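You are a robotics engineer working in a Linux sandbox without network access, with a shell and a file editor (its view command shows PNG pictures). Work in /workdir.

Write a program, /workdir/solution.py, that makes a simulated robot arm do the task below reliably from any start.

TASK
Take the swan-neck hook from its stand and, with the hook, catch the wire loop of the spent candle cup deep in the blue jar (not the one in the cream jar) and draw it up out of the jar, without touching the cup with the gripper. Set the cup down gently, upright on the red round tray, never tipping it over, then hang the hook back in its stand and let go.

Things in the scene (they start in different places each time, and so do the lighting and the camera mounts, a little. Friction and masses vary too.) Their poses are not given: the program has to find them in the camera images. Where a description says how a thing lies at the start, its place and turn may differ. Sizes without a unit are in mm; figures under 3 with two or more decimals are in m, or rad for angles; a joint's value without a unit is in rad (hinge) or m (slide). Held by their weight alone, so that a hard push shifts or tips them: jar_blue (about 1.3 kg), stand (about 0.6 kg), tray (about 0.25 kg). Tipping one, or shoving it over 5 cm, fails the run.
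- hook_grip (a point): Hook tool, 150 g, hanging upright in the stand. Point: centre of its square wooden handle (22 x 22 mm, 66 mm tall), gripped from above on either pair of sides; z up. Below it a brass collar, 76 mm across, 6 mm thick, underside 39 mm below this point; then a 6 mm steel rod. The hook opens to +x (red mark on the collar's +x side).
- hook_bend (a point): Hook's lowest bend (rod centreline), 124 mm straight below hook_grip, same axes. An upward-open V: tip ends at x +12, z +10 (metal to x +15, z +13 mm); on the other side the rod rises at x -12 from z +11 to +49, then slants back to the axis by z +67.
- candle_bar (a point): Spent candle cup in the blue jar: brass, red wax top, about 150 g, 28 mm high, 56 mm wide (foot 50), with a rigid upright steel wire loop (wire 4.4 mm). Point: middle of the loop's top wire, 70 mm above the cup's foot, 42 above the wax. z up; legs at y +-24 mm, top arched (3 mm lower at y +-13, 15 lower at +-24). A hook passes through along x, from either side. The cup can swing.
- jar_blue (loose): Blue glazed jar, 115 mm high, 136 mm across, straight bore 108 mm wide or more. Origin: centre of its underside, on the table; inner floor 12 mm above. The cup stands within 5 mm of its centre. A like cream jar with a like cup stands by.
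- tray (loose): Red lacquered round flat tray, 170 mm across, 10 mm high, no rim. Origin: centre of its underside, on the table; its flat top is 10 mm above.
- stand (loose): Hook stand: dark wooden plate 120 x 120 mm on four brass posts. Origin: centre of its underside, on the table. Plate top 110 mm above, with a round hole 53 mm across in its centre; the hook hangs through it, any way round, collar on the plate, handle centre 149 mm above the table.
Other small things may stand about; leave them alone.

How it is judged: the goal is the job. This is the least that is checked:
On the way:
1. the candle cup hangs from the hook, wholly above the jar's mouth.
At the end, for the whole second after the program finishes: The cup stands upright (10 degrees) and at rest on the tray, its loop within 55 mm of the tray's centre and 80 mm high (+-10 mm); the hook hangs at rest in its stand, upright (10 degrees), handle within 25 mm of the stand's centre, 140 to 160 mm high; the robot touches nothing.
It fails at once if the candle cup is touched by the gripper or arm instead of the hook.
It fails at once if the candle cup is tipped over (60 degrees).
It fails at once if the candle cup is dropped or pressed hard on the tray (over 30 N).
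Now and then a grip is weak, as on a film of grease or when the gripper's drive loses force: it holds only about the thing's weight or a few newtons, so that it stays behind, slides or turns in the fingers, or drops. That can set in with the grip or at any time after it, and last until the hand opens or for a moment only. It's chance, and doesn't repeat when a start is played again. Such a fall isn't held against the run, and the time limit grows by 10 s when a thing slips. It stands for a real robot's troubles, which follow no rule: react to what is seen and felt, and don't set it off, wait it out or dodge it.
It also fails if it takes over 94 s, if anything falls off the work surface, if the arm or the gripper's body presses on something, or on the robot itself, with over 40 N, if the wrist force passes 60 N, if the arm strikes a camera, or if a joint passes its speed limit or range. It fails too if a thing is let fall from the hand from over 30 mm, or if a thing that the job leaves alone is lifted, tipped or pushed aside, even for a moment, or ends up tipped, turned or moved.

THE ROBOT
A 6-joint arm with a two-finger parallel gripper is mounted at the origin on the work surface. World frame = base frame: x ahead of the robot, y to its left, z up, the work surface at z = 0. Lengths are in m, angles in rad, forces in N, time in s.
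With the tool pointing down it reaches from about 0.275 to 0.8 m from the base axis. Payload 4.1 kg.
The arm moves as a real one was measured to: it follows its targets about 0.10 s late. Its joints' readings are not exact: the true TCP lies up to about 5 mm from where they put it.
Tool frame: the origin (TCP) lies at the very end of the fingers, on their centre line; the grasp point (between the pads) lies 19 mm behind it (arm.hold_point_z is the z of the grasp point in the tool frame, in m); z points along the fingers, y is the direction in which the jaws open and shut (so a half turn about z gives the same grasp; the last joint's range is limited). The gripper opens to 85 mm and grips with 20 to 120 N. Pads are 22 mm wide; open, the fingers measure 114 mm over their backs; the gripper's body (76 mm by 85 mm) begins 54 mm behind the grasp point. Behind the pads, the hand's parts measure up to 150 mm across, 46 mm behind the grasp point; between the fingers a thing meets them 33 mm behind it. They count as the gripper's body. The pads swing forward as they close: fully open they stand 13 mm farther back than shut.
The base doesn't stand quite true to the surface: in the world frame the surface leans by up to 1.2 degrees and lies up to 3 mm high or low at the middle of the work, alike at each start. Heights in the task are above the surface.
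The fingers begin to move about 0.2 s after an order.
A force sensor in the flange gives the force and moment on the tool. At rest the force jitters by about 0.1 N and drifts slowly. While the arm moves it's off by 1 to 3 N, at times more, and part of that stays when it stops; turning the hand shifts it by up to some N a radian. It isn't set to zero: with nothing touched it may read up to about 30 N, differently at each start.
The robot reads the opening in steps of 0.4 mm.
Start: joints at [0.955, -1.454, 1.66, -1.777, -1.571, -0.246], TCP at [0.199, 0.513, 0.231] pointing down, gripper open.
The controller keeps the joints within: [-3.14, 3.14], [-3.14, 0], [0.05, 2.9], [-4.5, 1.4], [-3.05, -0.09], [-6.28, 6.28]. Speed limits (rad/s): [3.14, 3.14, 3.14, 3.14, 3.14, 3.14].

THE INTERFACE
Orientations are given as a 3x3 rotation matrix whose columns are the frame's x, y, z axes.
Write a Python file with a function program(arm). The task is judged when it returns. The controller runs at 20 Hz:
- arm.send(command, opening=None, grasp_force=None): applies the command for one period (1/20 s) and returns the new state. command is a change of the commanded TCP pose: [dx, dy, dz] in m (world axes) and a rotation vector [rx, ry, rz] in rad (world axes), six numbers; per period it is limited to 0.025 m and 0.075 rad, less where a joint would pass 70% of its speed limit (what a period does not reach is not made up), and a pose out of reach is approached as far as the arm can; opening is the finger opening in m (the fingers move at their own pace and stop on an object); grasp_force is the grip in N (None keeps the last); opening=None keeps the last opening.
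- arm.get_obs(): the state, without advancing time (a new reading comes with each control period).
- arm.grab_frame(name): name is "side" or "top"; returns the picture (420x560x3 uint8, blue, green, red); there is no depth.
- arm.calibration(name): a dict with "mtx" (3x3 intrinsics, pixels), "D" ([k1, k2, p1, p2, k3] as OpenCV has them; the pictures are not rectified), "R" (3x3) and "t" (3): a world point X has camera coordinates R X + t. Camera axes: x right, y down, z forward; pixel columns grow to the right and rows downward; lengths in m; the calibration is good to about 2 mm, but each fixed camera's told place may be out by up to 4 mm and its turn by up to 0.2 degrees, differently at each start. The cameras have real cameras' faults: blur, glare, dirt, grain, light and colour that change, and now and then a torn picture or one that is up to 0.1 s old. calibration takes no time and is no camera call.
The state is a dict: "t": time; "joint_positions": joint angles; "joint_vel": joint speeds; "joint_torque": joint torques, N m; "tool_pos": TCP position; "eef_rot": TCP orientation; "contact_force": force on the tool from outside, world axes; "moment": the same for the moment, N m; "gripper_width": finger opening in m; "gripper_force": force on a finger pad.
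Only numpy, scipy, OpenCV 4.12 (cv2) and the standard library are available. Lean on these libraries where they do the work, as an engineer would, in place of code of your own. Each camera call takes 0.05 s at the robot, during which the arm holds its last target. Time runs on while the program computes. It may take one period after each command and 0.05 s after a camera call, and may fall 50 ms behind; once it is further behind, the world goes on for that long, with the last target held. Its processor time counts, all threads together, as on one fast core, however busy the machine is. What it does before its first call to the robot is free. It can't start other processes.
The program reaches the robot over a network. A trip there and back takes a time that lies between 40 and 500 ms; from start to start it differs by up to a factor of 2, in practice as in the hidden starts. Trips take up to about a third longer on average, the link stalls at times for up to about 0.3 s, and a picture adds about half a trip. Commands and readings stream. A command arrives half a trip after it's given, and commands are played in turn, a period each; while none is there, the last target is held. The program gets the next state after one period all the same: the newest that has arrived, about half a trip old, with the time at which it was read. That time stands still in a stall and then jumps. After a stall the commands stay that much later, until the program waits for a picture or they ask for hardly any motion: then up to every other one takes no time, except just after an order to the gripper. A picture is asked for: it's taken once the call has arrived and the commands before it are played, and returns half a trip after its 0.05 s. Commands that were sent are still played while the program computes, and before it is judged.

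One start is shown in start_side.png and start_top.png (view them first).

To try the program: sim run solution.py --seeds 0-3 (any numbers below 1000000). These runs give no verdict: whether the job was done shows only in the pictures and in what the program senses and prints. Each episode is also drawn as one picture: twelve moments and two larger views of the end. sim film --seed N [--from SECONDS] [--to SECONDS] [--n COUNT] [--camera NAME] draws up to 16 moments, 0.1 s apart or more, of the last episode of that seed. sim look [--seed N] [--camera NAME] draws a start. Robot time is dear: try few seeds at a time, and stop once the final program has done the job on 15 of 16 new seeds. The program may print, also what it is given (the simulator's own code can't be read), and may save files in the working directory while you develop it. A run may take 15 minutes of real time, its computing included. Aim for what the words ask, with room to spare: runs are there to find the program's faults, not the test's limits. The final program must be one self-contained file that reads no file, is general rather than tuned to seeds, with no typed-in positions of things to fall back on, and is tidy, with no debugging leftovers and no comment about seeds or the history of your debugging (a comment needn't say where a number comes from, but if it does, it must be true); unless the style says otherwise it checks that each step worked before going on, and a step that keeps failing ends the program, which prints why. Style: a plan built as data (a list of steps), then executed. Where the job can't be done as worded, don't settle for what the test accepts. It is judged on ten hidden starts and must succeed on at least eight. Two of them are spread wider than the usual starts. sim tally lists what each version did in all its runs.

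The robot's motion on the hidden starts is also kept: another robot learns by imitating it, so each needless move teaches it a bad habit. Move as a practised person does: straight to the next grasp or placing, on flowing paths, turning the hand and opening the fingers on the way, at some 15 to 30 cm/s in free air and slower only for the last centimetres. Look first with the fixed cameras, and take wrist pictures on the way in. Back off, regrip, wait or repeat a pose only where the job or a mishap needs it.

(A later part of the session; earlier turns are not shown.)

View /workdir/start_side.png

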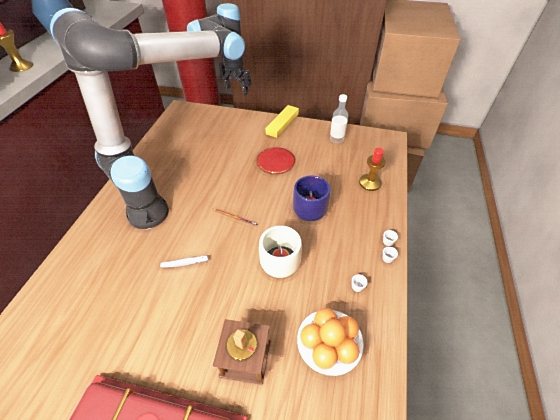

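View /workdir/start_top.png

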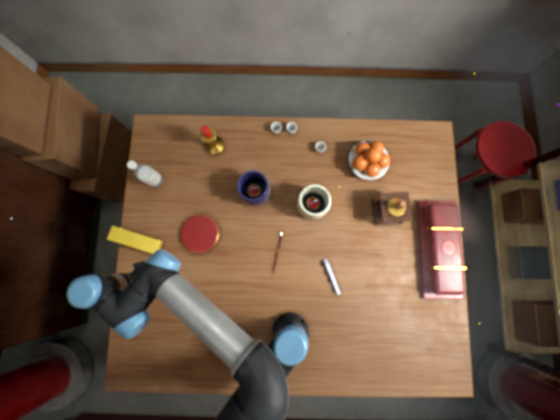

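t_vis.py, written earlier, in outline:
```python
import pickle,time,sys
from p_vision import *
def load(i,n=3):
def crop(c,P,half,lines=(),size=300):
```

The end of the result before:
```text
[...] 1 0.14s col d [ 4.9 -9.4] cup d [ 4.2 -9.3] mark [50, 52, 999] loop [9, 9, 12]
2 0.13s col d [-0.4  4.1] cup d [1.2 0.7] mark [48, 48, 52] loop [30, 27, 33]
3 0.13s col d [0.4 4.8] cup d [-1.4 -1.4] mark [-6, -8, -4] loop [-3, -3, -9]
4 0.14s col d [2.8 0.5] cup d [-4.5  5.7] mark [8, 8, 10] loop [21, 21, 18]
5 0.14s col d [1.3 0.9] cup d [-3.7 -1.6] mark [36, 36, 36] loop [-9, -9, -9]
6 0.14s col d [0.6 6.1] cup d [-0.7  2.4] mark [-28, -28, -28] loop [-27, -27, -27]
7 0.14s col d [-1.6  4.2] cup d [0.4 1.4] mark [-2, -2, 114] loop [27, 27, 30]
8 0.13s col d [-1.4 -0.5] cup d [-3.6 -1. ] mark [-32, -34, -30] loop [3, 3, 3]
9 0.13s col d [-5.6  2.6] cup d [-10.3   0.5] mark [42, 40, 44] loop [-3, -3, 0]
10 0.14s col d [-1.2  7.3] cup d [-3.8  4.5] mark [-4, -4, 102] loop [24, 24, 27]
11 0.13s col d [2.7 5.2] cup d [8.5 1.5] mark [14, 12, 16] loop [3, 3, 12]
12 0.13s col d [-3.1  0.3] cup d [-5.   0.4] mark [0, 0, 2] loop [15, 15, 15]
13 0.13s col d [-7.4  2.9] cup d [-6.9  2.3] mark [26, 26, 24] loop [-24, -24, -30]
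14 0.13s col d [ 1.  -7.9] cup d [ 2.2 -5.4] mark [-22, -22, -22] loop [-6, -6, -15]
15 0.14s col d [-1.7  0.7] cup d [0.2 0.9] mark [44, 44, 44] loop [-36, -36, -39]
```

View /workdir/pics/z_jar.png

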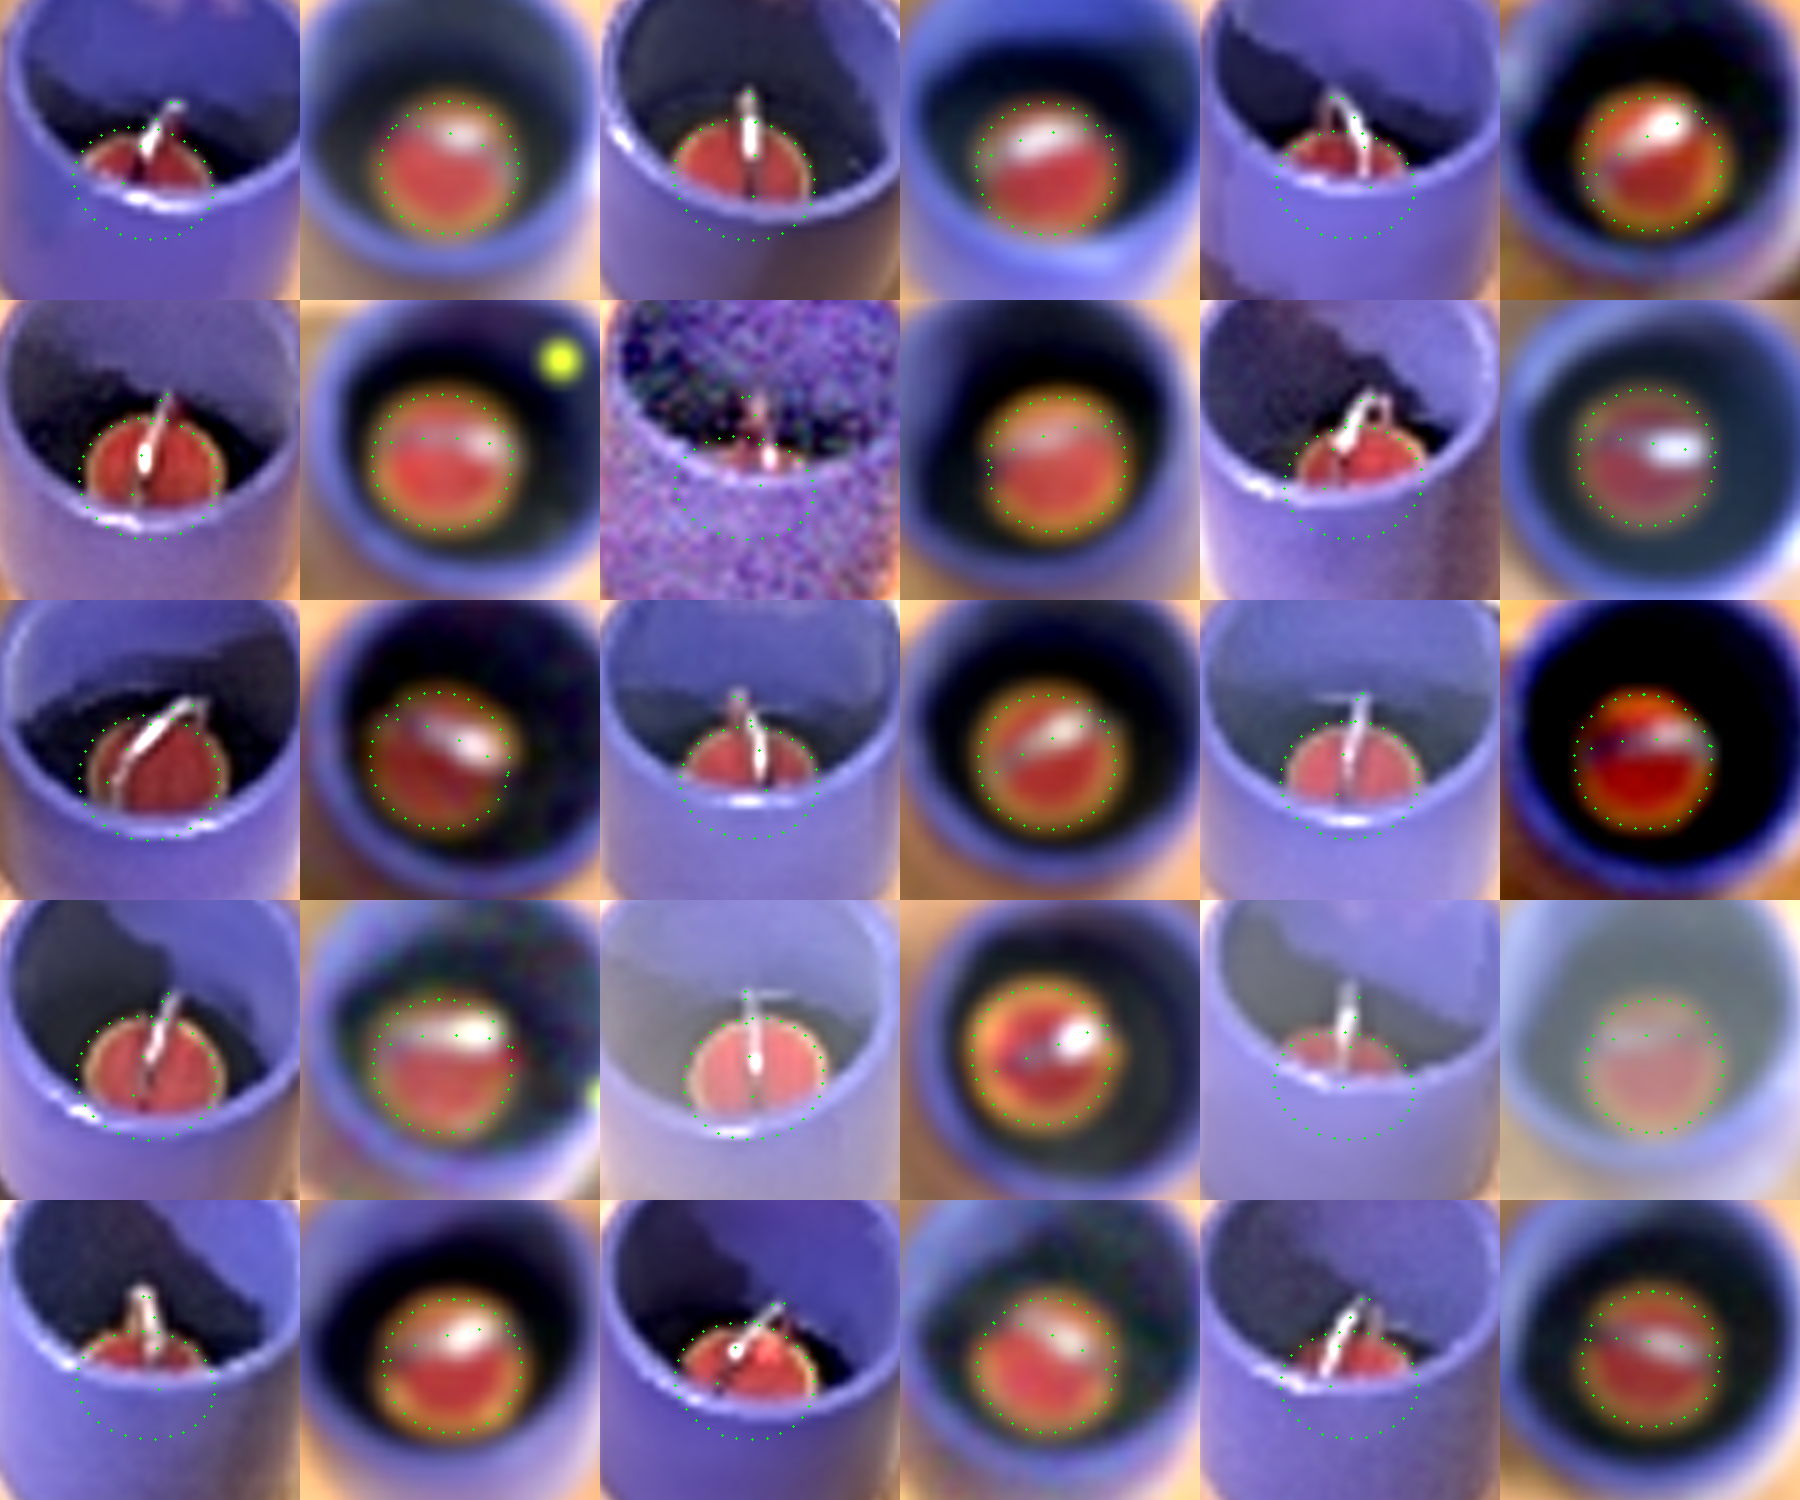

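```bash
cd /workdir; cat > p_base.py <<'E'

PERIOD=0.05
class Hand:
    def __init__(self, arm):
        self.arm=arm; self.state=arm.get_obs()
        self.pos=TABLE_AXES.T@(self.state['tool_pos']-TABLE_ORIGIN)
        self.rot=Rotation.from_matrix(self.state['eef_rot'])
        x=TABLE_AXES.T@self.state['eef_rot'][:,0]; self.yaw=np.arctan2(x[1],x[0])
    def step(self,pos,yaw,opening=None,force=None):
        want=Rotation.from_matrix(TABLE_AXES)*Rotation.from_euler('xz',[np.pi,yaw])
        turn=(want*self.rot.inv()).as_rotvec(); lim=abs(yaw-self.yaw)+.002
        turn*=min(1,lim/(np.linalg.norm(turn)+1e-12))
        self.state=self.arm.send([*(TABLE_AXES@(pos-self.pos)),*turn],opening,force)
        self.pos,self.yaw,self.rot=pos,yaw,Rotation.from_rotvec(turn)*self.rot
    def move(self,way,blend=.4,opening=None):
        P=np.array([[*self.pos,self.yaw]]+[[*p,y] for p,y,v in way]); d=np.diff(P,axis=0)
        T=np.r_[0,np.cumsum(np.maximum(np.linalg.norm(d[:,:3],axis=1)/[w[2] for w in way],abs(d[:,3])/1.2)+1e-6)]
        n=round(blend/PERIOD); t=np.arange(0,T[-1]+(n+3)*PERIOD,PERIOD)
        Q=np.column_stack([np.interp(t,T,c) for c in P.T])
        for k in(n,3): Q=uniform_filter1d(Q,k,axis=0,mode='nearest',origin=(k-1)//2)
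        for q in Q[1:]: self.step(q[:3],q[3],opening)
    def wait(self,n,opening=None,force=None):
        for _ in range(n): self.step(self.pos,self.yaw,opening,force)
def program(arm):
    look=lambda n,k=1: View(arm.calibration(n),[arm.grab_frame(n) for _ in range(k)])
    V=[look('side',3),look('top',3)]; side,top=V
    st=search(V,'stand',stand_score,.113,.1); jar=search(V,'jar',jar_score,.113,.1); tr=search(V,'tray',tray_score,.01,.1)
    col=[fit_outline(v,brassiness,at(st,PLATE_Z),COLLAR_PROFILE) for v in V]
    my=mark_yaw(V,col)
    js=fit_outline(side,blueness,at(jar,0),JAR_PROFILE,.014)
    ct=fit_outline(top,warmth,at(jar,JAR_FLOOR_Z),WAX_PROFILE,.014)
    feet=[at(js,JAR_FLOOR_Z),ct]; ly=loop_yaw(V,feet,[1.5,.3])
    st=fuse(V,col); cup=fuse(V,feet); print(st,cup,tr,my,ly)
    arm.note('scene',dict(st=st,cup=cup,tr=tr,my=my,ly=ly,col=col,feet=feet))
    h=Hand(arm); gy=h.yaw+wrap(my-h.yaw,np.pi); off=gy-my
    gz=GRIP_Z+.005+arm.hold_point_z; B=gz-(GRIP_Z-GRIP_TO_BEND)
    mid=(h.pos[:2]+st)/2; mid*=max(1,.36/np.linalg.norm(mid))
    h.move([(at(mid,.24),(h.yaw+gy)/2,.28),(at(st,.235),gy,.28),(at(st,gz+.03),gy,.15),(at(st,gz),gy,.07)],opening=.06)
    arm.note('close'); h.wait(16,0.0,30); look('side');look('top')
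    ly=my+wrap(ly-my,np.pi); y=ly+off; u=heading(ly)[:2]; pre=cup-.028*u
    arm.note('lift')
    h.move([(at(st,B+.17),gy,.15),(at(pre,B+.17),y,.25),(at(pre,B+.135),y,.15)])
    arm.note('hover'); h.wait(3); look('side');look('top')
    h.move([(at(pre,B+.075),y,.12),(at(pre,B+.054),y,.06),(at(cup+.003*u,B+.054),y,.05),(at(cup+.001*u,B+.085),y,.05),(at(cup,B+.21),y,.13)],.3)
    arm.note('lifted'); h.wait(3); look('side');look('top')
    h.move([(at(tr,B+.21),y,.22),(at(tr,B+.12),y,.15)],.5)
    arm.note('overtray'); h.wait(3); look('side');look('top')
    h.move([(at(tr,B+.09),y,.1),(at(tr,B+.052),y,.04),(at(tr-.035*u,B+.052),y,.06),(at(tr-.035*u,B+.17),y,.15)],.3)
    arm.note('unhooked'); h.wait(3); look('side');look('top')
    h.move([(at(st,B+.17),gy,.28),(at(st,B+.135),gy,.15)])
    arm.note('overstand'); h.wait(3); look('side');look('top')
    h.move([(at(st,gz+.02),gy,.12),(at(st,gz+.002),gy,.04)],.3)
    arm.note('open'); h.wait(12,.06)
    h.move([(at(st,.24),gy,.15)]); look('side');look('top')
E
cat > p_log.py <<'E'

_program=program
class _Rec:
    def __init__(s,arm): s.arm=arm; s.hold_point_z=arm.hold_point_z; s.log=[]; s.cal={n:arm.calibration(n) for n in('side','top')}
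    def calibration(s,n): return s.cal[n]
    def get_obs(s): return s.arm.get_obs()
    def note(s,n,d=None): s.log.append(('note',n,d,s.arm.get_obs()['t']))
    def send(s,c,opening=None,grasp_force=None):
        st=s.arm.send(c,opening,grasp_force); s.log.append(('send',np.array(c),opening,st)); return st
    def grab_frame(s,n):
        f=s.arm.grab_frame(n); s.log.append(('frame',n,f,s.arm.get_obs())); return f
def program(arm):
    import pickle,os
    r=_Rec(arm)
    try: _program(r)
    finally:
        name='runs/%03d.pkl'%len(os.listdir('runs')); print(name); pickle.dump((r.cal,r.log),open(name,'wb'))
E
mkdir -p runs; cat p_vision.py p_base.py p_log.py > base.py; sim run base.py --seeds 0-2
```

```text
seed 0: stopped at 24.95 s: the force at the wrist passed 60 N (24.95 s, 0.17 s of it while the program computed)
  peaks (forces smoothed over 0.04 s; joint_speed as a share of its limit): {'wrist_N': 66.15, 'joint_speed': 0.24}
  printed:
    [0.42087549 0.34911778] [ 0.68808451 -0.00087308] [ 0.362 -0.436] 0.4537856055185257 -0.3141592653589793
    runs/001.pkl
seed 1: stopped at 24.34 s: the force at the wrist passed 60 N (24.34 s, 0.16 s of it while the program computed)
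  peaks (forces smoothed over 0.04 s; joint_speed as a share of its limit): {'wrist_N': 60.56, 'joint_speed': 0.24}
  printed:
    [0.36735205 0.45039494] [ 0.70922396 -0.0843442 ] [ 0.41  -0.292] 0.8726646259971648 0.15707963267948966
    runs/002.pkl
seed 2: ran (31.83 s, 0.17 s of it while the program computed)
  peaks (forces smoothed over 0.04 s; joint_speed as a share of its limit): {'wrist_N': 3.84, 'joint_speed': 0.25}
  printed:
    [ 0.53206925 -0.38423587] [0.6042397  0.09948645] [0.462 0.408] 0.8377580409572782 0.5235987755982988
    runs/000.pkl
seed 0 drawn, picture: /workdir/pics/film_24_0.png
seed 1 drawn, picture: /workdir/pics/film_24_1.png
seed 2 drawn, picture: /workdir/pics/film_24_2.png
3 run
```

View /workdir/pics/film_24_0.png

```bash
cd /workdir; cat > show.py <<'E'
import sys,pickle
from t_vis import *
def tcp(s): return TABLE_AXES.T@(s['tool_pos']-TABLE_ORIGIN)
def plot(log,name):
    S=[e[3] for e in log if e[0]=='send']; t=np.array([s['t'] for s in S])
    F=np.array([s['contact_force'] for s in S]);M=np.array([s['moment'] for s in S])
    ch=[('pos',np.array([tcp(s) for s in S])),('F',np.clip(F-F[0],-10,10)),('M',np.clip(M-M[0],-1,1)),('w',np.array([[s['gripper_width']] for s in S])),('gf',np.array([[s['gripper_force']] for s in S]))]
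    im=np.full((len(ch)*200,1700,3),255,np.uint8); X=lambda a:(a/t[-1]*1680).astype(int)
    for e in log:
        if e[0]=='note': x=int(X(np.array(e[3]))); cv2.line(im,(x,0),(x,1000),(200,200,200)); cv2.putText(im,'%s %.1f'%(e[1],e[3]),(x,30),0,.4,(0,0,0))
    for i,(n,v) in enumerate(ch):
        lo,hi=v.min(),v.max()+1e-9; cv2.putText(im,'%s %.3f..%.3f'%(n,lo,hi),(5,i*200+15),0,.5,(0,0,0))
        for c,col in zip(v.T,[(0,0,255),(0,160,0),(255,0,0)]): cv2.polylines(im,[np.c_[X(t),i*200+195-(c-lo)/(hi-lo)*180].astype(np.int32)],False,col)
    cv2.imwrite(name,im)
if __name__=='__main__':
    rows=[]
    for r in sys.argv[1:]:
        cal,log=pickle.load(open('runs/%03d.pkl'%int(r),'rb')); plot(log,'pics/plot_%s.png'%r)
        k=[i for i,e in enumerate(log) if e[0]=='send'][0]
        for n in('side','top'):
            ims=[crop(View(cal[n],[e[2]]),tcp(e[3])-[0,0,.07],.14,size=280) for e in log[k:] if e[0]=='frame' and e[1]==n][:7]
            if ims: rows.append(np.hstack(ims+[ims[0]*0]*(7-len(ims))))
    cv2.imwrite('pics/frames.png',np.vstack(rows))
E
python3 show.py 0 1 2
```

View /workdir/pics/frames.png

View /workdir/pics/plot_0.png

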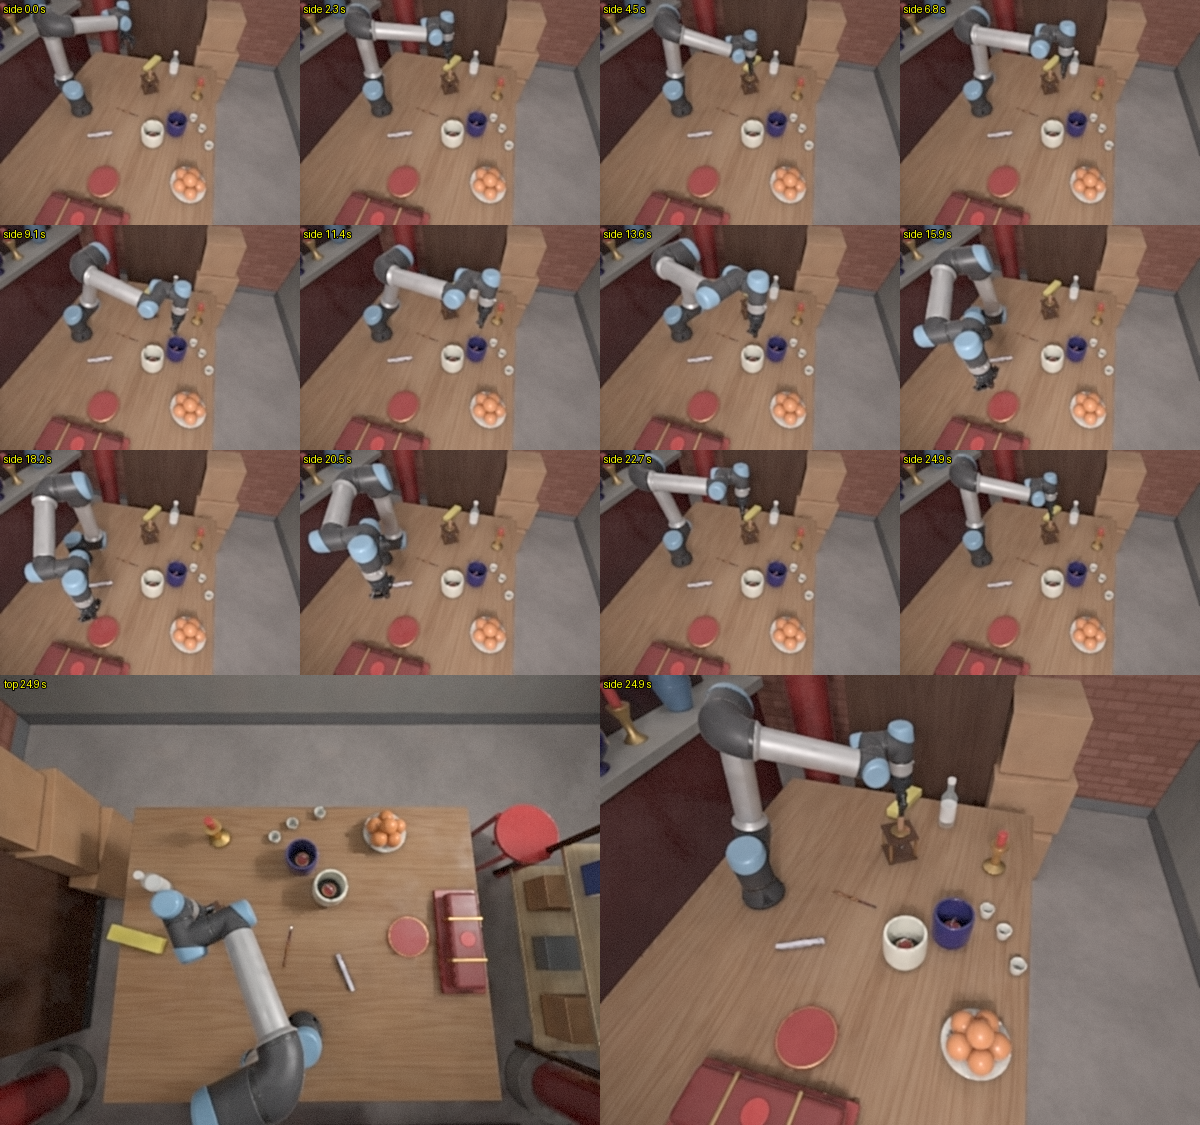

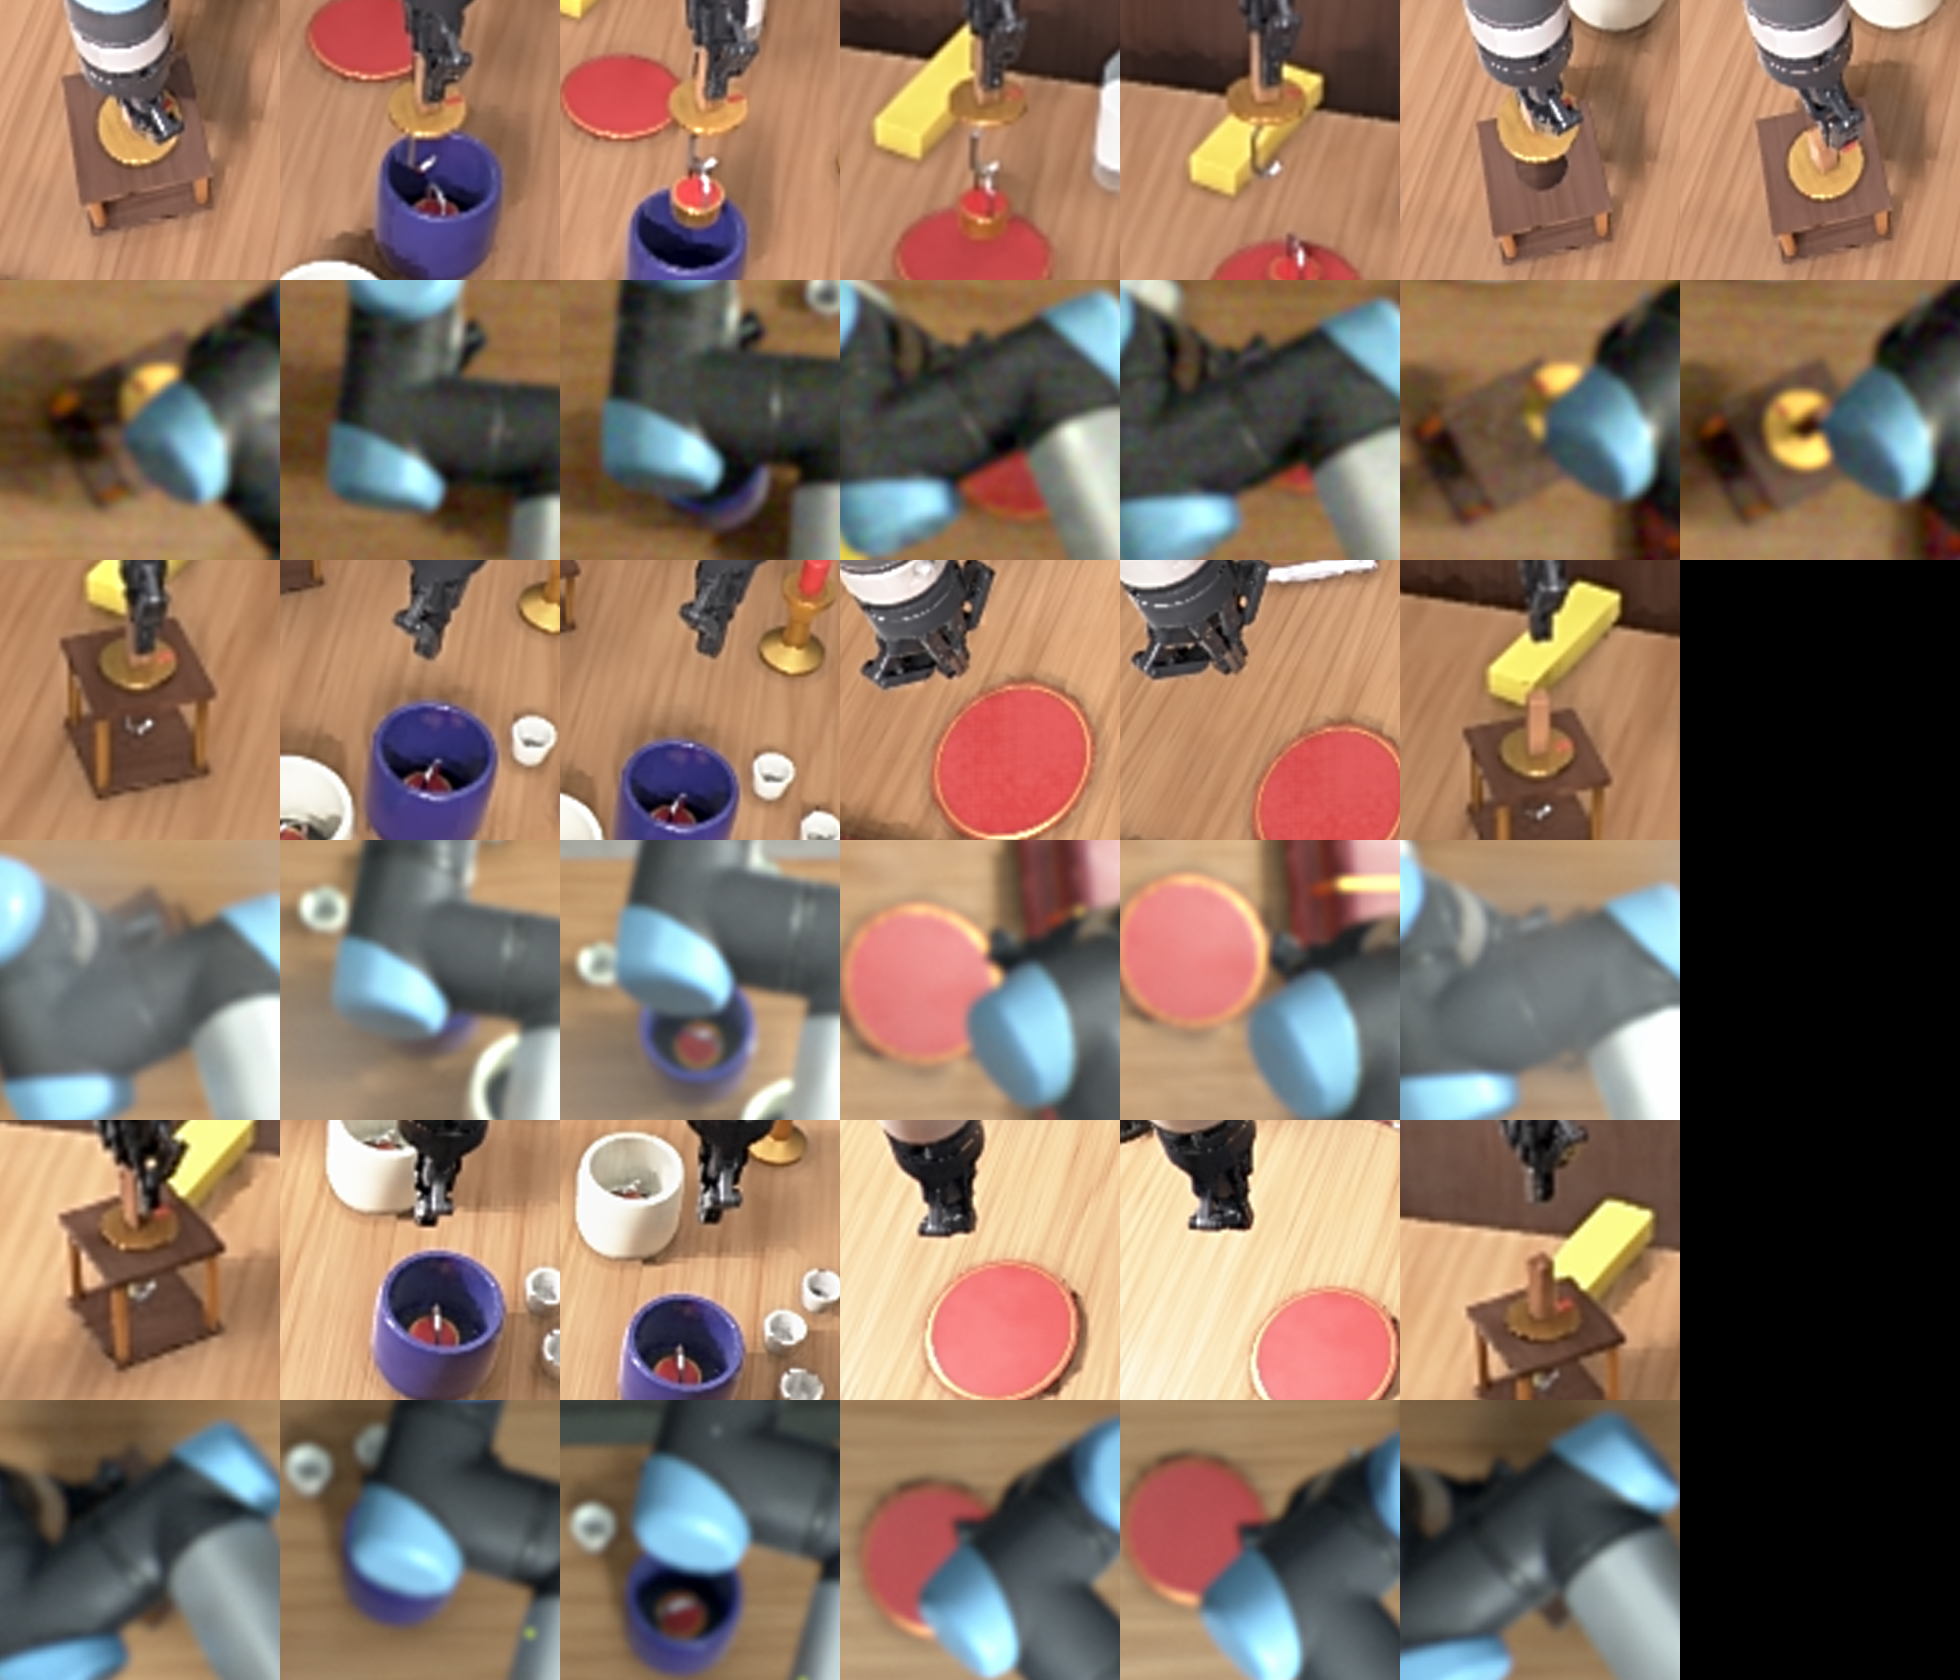

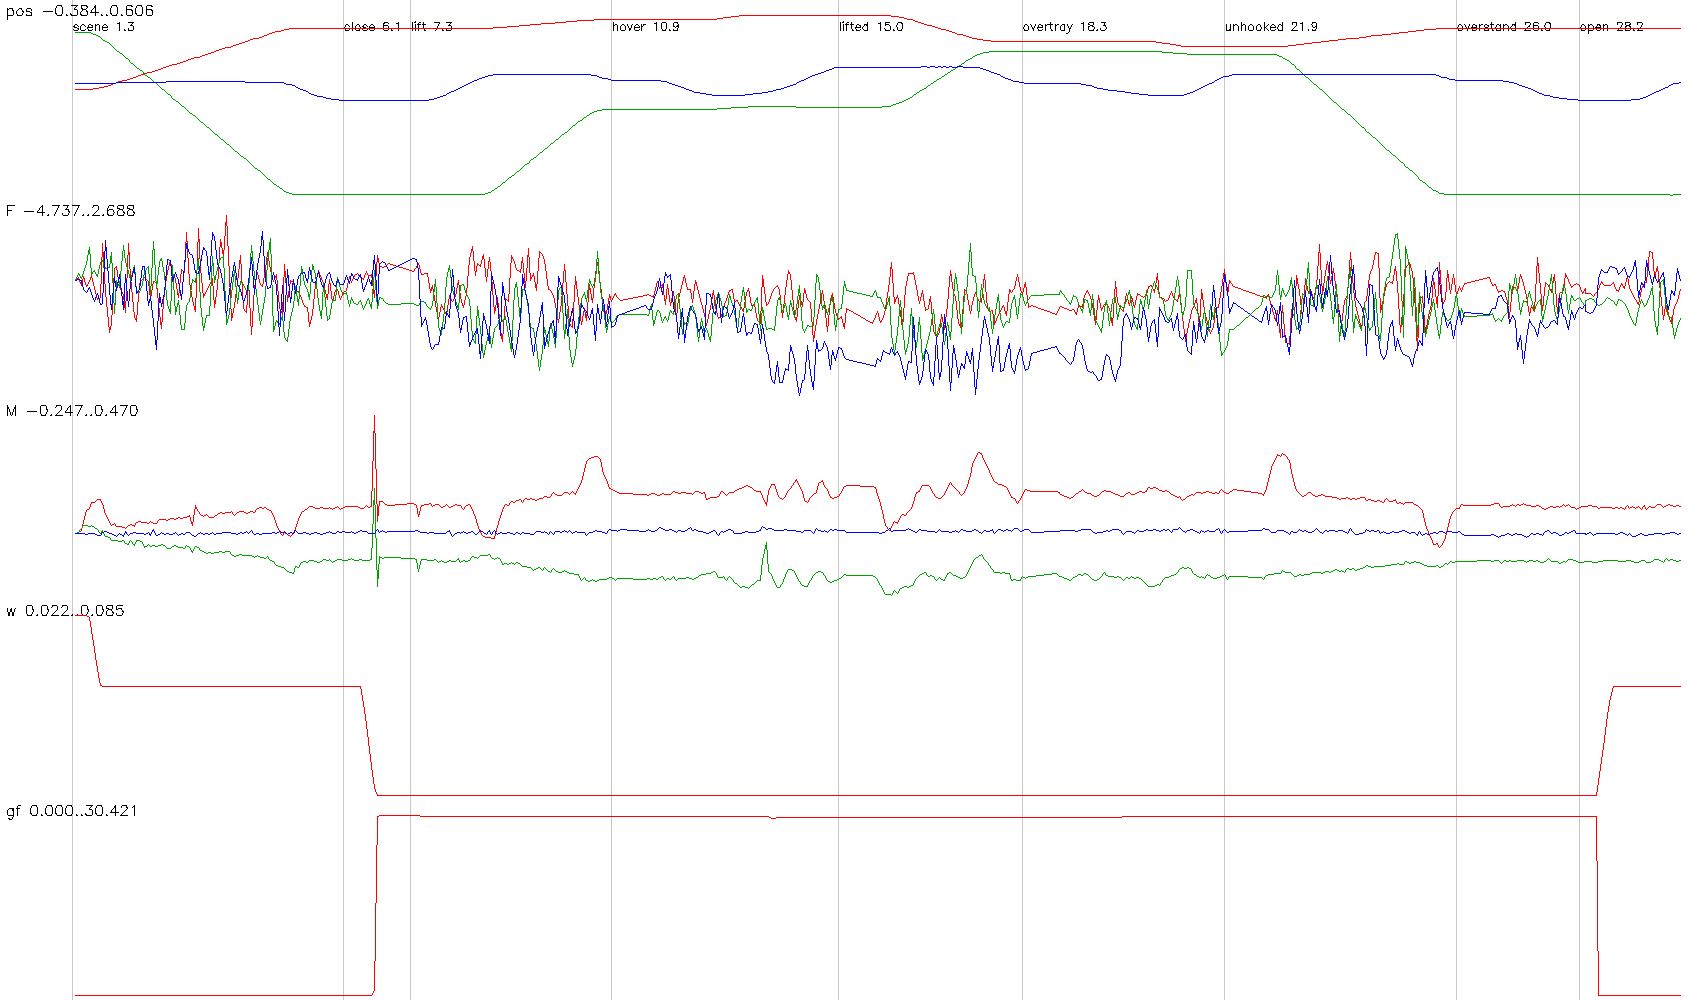

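```bash
cd /workdir; cat > q.py <<'E'
from show import *
ims=[]
for r in (0,1,2):
    cal,log=pickle.load(open('runs/%03d.pkl'%int(r),'rb'))
    t0=[e[3] for e in log if e[0]=='note' and e[1]=='close'][0]
    print(r,[e[2] for e in log if e[0]=='note' and e[1]=='scene'][0]['st'])
    for e in log:
        if e[0]=='send' and t0+.4<e[3]['t']<t0+2.3: s=e[3]; print('%.2f'%s['t'],(tcp(s)*1e3).round(1),s['contact_force'].round(1),'%.4f %.1f'%(s['gripper_width'],s['gripper_force']))
    e=[e for e in log if e[0]=='frame' and e[1]=='side'][3]; p=tcp(e[3])
    ims.append(crop(View(cal['side'],[e[2]]),p,.07,[[p+z*UP for z in np.arange(0,.1,.005)]],size=550))
cv2.imwrite('pics/q.png',np.hstack(ims))
E
python3 q.py
```

View /workdir/pics/q.png

```text
0 [ 0.53206925 -0.38423587]
6.55 [ 532.1 -384.2  135.3] [ -0.2  -5.6 -18.8] 0.0466 0.0
6.59 [ 532.1 -384.3  135.3] [ -0.5  -5.4 -18.5] 0.0404 0.0
6.65 [ 532.1 -384.2  135.3] [ -0.4  -5.8 -18.9] 0.0318 0.0
6.70 [ 532.  -384.2  135.3] [ -1.3  -4.3 -17.6] 0.0243 0.7
6.74 [ 532.1 -384.3  135.4] [  0.4  -5.8 -19.6] 0.0216 30.1
6.79 [ 532.1 -384.3  135.4] [  0.   -5.4 -18. ] 0.0216 30.4
6.84 [ 532.1 -384.2  135.4] [ -0.1  -5.5 -17.9] 0.0216 30.4
6.90 [ 532.1 -384.3  135.4] [ -0.   -5.6 -18. ] 0.0216 30.4
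6.95 [ 532.1 -384.3  135.4] [  0.1  -5.7 -18.3] 0.0216 30.4
7.39 [ 532.1 -384.3  135.4] [ -0.3  -5.6 -17.7] 0.0216 30.4
7.44 [ 532.1 -384.3  135.4] [ -0.1  -5.7 -17.8] 0.0216 30.4
7.49 [ 532.1 -384.3  135.4] [  0.1  -5.7 -18.2] 0.0216 30.4
7.54 [ 532.  -384.2  135.4] [ -0.4  -5.6 -20.6] 0.0216 30.1
7.60 [ 532.  -384.1  136. ] [ -0.3  -5.6 -20.2] 0.0216 30.1
7.64 [ 532.  -384.1  137. ] [ -0.3  -5.8 -20.6] 0.0216 30.1
7.69 [ 532.  -384.1  139. ] [ -1.1  -5.9 -21.4] 0.0216 30.1
7.74 [ 532.  -384.1  142. ] [ -0.8  -5.7 -21.5] 0.0216 30.1
7.79 [ 532.  -384.1  145.8] [ -1.6  -4.7 -21.3] 0.0216 30.1
7.85 [ 532.  -384.1  151.6] [ -2.2  -6.6 -21.3] 0.0216 30.1
7.89 [ 532.  -384.1  156.4] [ -1.6  -6.9 -20.6] 0.0216 30.1
7.94 [ 532.  -384.2  162.9] [ -1.9  -5.9 -20.7] 0.0216 30.1
7.99 [ 532.  -384.2  170.1] [ -2.1  -4.6 -20. ] 0.0216 30.1
8.04 [ 532.1 -384.2  177.5] [ -1.2  -4.1 -20.2] 0.0216 30.1
8.09 [ 532.1 -384.2  185. ] [ -1.5  -5.1 -18.2] 0.0216 30.1
8.14 [ 532.1 -384.2  192.4] [ -1.3  -5.5 -19.7] 0.0216 30.1
8.20 [ 532.1 -384.2  201.2] [ -0.6  -5.9 -20. ] 0.0216 30.1
8.24 [ 532.1 -384.3  207.5] [ -1.3  -4.9 -20.8] 0.0216 30.1
8.29 [ 532.1 -384.3  214.8] [ -1.7  -4.9 -20.2] 0.0216 30.1
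8.34 [ 532.1 -384.3  221.7] [ -1.1  -5.3 -20.2] 0.0216 30.1
8.39 [ 532.1 -384.2  228.9] [  0.2  -5.5 -21.4] 0.0216 30.1
1 [0.42087549 0.34911778]
3.83 [420.9 349.1 135.3] [ 10.9  10.  -22. ] 0.0431 0.0
3.88 [420.9 349.1 135.3] [ 11.4   9.9 -22. ] 0.0357 0.0
3.92 [420.9 349.1 135.3] [ 11.3  10.  -22. ] 0.0278 0.1
3.98 [420.9 349.2 135.4] [ 10.9  12.4 -18.5] 0.0216 29.7
4.03 [420.9 349.2 135.5] [ 11.7  10.  -20. ] 0.0216 29.9
4.08 [420.9 349.2 135.5] [ 11.5  10.1 -20.1] 0.0216 29.9
4.12 [421.  349.2 135.5] [ 11.5  10.1 -20.1] 0.0216 29.9
4.17 [421.  349.2 135.5] [ 11.4  10.3 -20.2] 0.0216 29.9
4.22 [420.9 349.2 135.5] [ 11.5  10.5 -21.2] 0.0220 21.4
4.58 [420.9 349.2 135.3] [ 11.4  10.4 -21.7] 0.0220 4.6
4.62 [420.9 349.2 135.4] [ 11.3  10.2 -21.8] 0.0220 4.5
4.67 [420.9 349.2 135.4] [ 11.3  10.4 -22.8] 0.0220 4.5
4.72 [420.8 349.1 135.7] [ 11.6  10.4 -22.7] 0.0220 4.5
4.78 [420.8 349.1 136.7] [ 11.1   9.5 -22.8] 0.0220 4.5
4.83 [420.7 349.1 138.4] [ 11.7  10.1 -23.7] 0.0220 4.5
4.88 [420.7 349.1 141.1] [ 11.7   9.3 -23.4] 0.0220 4.5
4.92 [420.8 349.1 144.6] [ 12.2  10.4 -22.9] 0.0220 4.5
4.97 [420.8 349.1 149.1] [ 11.7   9.3 -23.6] 0.0220 3.8
5.03 [420.8 349.1 154.6] [ 12.2   9.8 -23.3] 0.0220 3.2
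5.08 [420.8 349.1 160.9] [ 12.1   8.5 -24. ] 0.0220 2.8
5.12 [420.9 349.1 167.8] [ 10.    9.2 -23.8] 0.0220 4.0
5.17 [420.9 349.1 175.2] [ 11.1   7.5 -23.3] 0.0220 4.5
5.22 [420.9 349.2 182.6] [ 13.2   8.8 -22. ] 0.0212 0.0
5.28 [420.9 349.2 190.1] [ 11.9   8.7 -22.7] 0.0129 0.0
5.33 [420.9 349.2 197.6] [ 11.7  10.1 -24. ] 0.0047 0.0
5.38 [421.  349.2 205.1] [ 11.8  10.4 -22. ] 0.0004 0.0
5.42 [421.  349.2 212.6] [ 11.5   9.7 -22.8] 0.0000 0.0
5.47 [420.9 349.2 220.1] [ 11.7   9.8 -22. ] 0.0000 0.0
5.53 [421.  349.2 227.6] [ 11.8   9.  -21.1] 0.0000 0.0
5.58 [421.  349.2 235.1] [ 11.4  10.  -21.6] 0.0000 0.0
5.62 [421.  349.1 242.6] [ 11.2  10.5 -22.3] 0.0000 0.0
5.67 [421.3 348.7 249.8] [ 12.8  10.  -21.1] 0.0000 0.0
2 [0.36735205 0.45039494]
3.52 [367.3 450.4 135.3] [  0.4 -13.   -5. ] 0.0329 0.0
3.58 [367.3 450.4 135.3] [  0.6 -13.1  -5.2] 0.0255 0.0
3.62 [367.4 450.5 135.5] [  0.5 -13.   -4.7] 0.0220 29.2
3.67 [367.4 450.5 135.5] [  0.5 -12.7  -4. ] 0.0220 29.4
3.73 [367.4 450.5 135.4] [  0.7 -12.9  -3.9] 0.0220 29.3
3.77 [367.4 450.5 135.4] [  0.7 -12.8  -3.9] 0.0216 33.9
3.82 [367.4 450.5 135.4] [  1.  -12.8  -4.9] 0.0216 30.4
3.88 [367.4 450.5 135.4] [  0.7 -12.3  -4.7] 0.0220 13.6
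4.21 [367.4 450.4 135.4] [  0.6 -12.8  -4.8] 0.0220 12.3
4.26 [367.4 450.4 135.4] [  0.6 -12.9  -5. ] 0.0220 12.4
4.31 [367.4 450.4 135.4] [  0.4 -12.9  -6.5] 0.0220 12.2
4.35 [367.3 450.3 135.7] [ -0.1 -12.5  -6.6] 0.0220 12.2
4.41 [367.3 450.3 136.8] [ -0.2 -12.8  -6.4] 0.0220 12.2
4.45 [367.2 450.3 138.3] [ -0.1 -13.5  -7.1] 0.0220 12.2
4.51 [367.3 450.3 141.5] [  0.6 -13.1  -7.3] 0.0220 12.2
4.56 [367.3 450.3 145.2] [  1.  -12.9  -6.8] 0.0220 12.0
4.61 [367.3 450.3 149.9] [  1.  -13.4  -6.2] 0.0220 10.1
4.66 [367.3 450.3 155.5] [  1.3 -13.8  -7.3] 0.0220 8.3
4.71 [367.3 450.4 161.9] [  1.6 -14.8  -7.5] 0.0220 6.7
4.76 [367.4 450.4 169. ] [  1.1 -14.   -6.4] 0.0216 10.6
4.81 [367.4 450.4 176.3] [  0.6 -12.9  -6.1] 0.0216 12.0
4.86 [367.4 450.4 183.8] [  1.  -12.6  -5.6] 0.0188 0.0
4.91 [367.4 450.5 191.3] [ -0.1 -13.5  -6.3] 0.0110 0.0
4.95 [367.4 450.5 197.6] [ -0.3 -14.4  -6.3] 0.0039 0.0
5.01 [367.4 450.5 206.4] [ -0.2 -13.2  -5.2] 0.0000 0.0
5.06 [367.4 450.5 213.9] [ -1.1 -12.9  -5.8] 0.0000 0.0
5.11 [367.4 450.5 221.4] [  0.7 -12.8  -5.4] 0.0000 0.0
5.16 [367.5 450.5 228.9] [  0.1 -14.3  -5.2] 0.0000 0.0
5.20 [367.4 450.5 235.1] [  0.2 -12.7  -5.5] 0.0000 0.0
5.26 [367.5 450.3 243.8] [  0.1 -11.6  -7.6] 0.0000 0.0
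5.31 [367.8 449.8 251. ] [ -0.5 -12.5  -5.4] 0.0000 0.0
5.36 [368.5 448.6 257.6] [  0.  -13.9  -5.4] 0.0000 0.0
```

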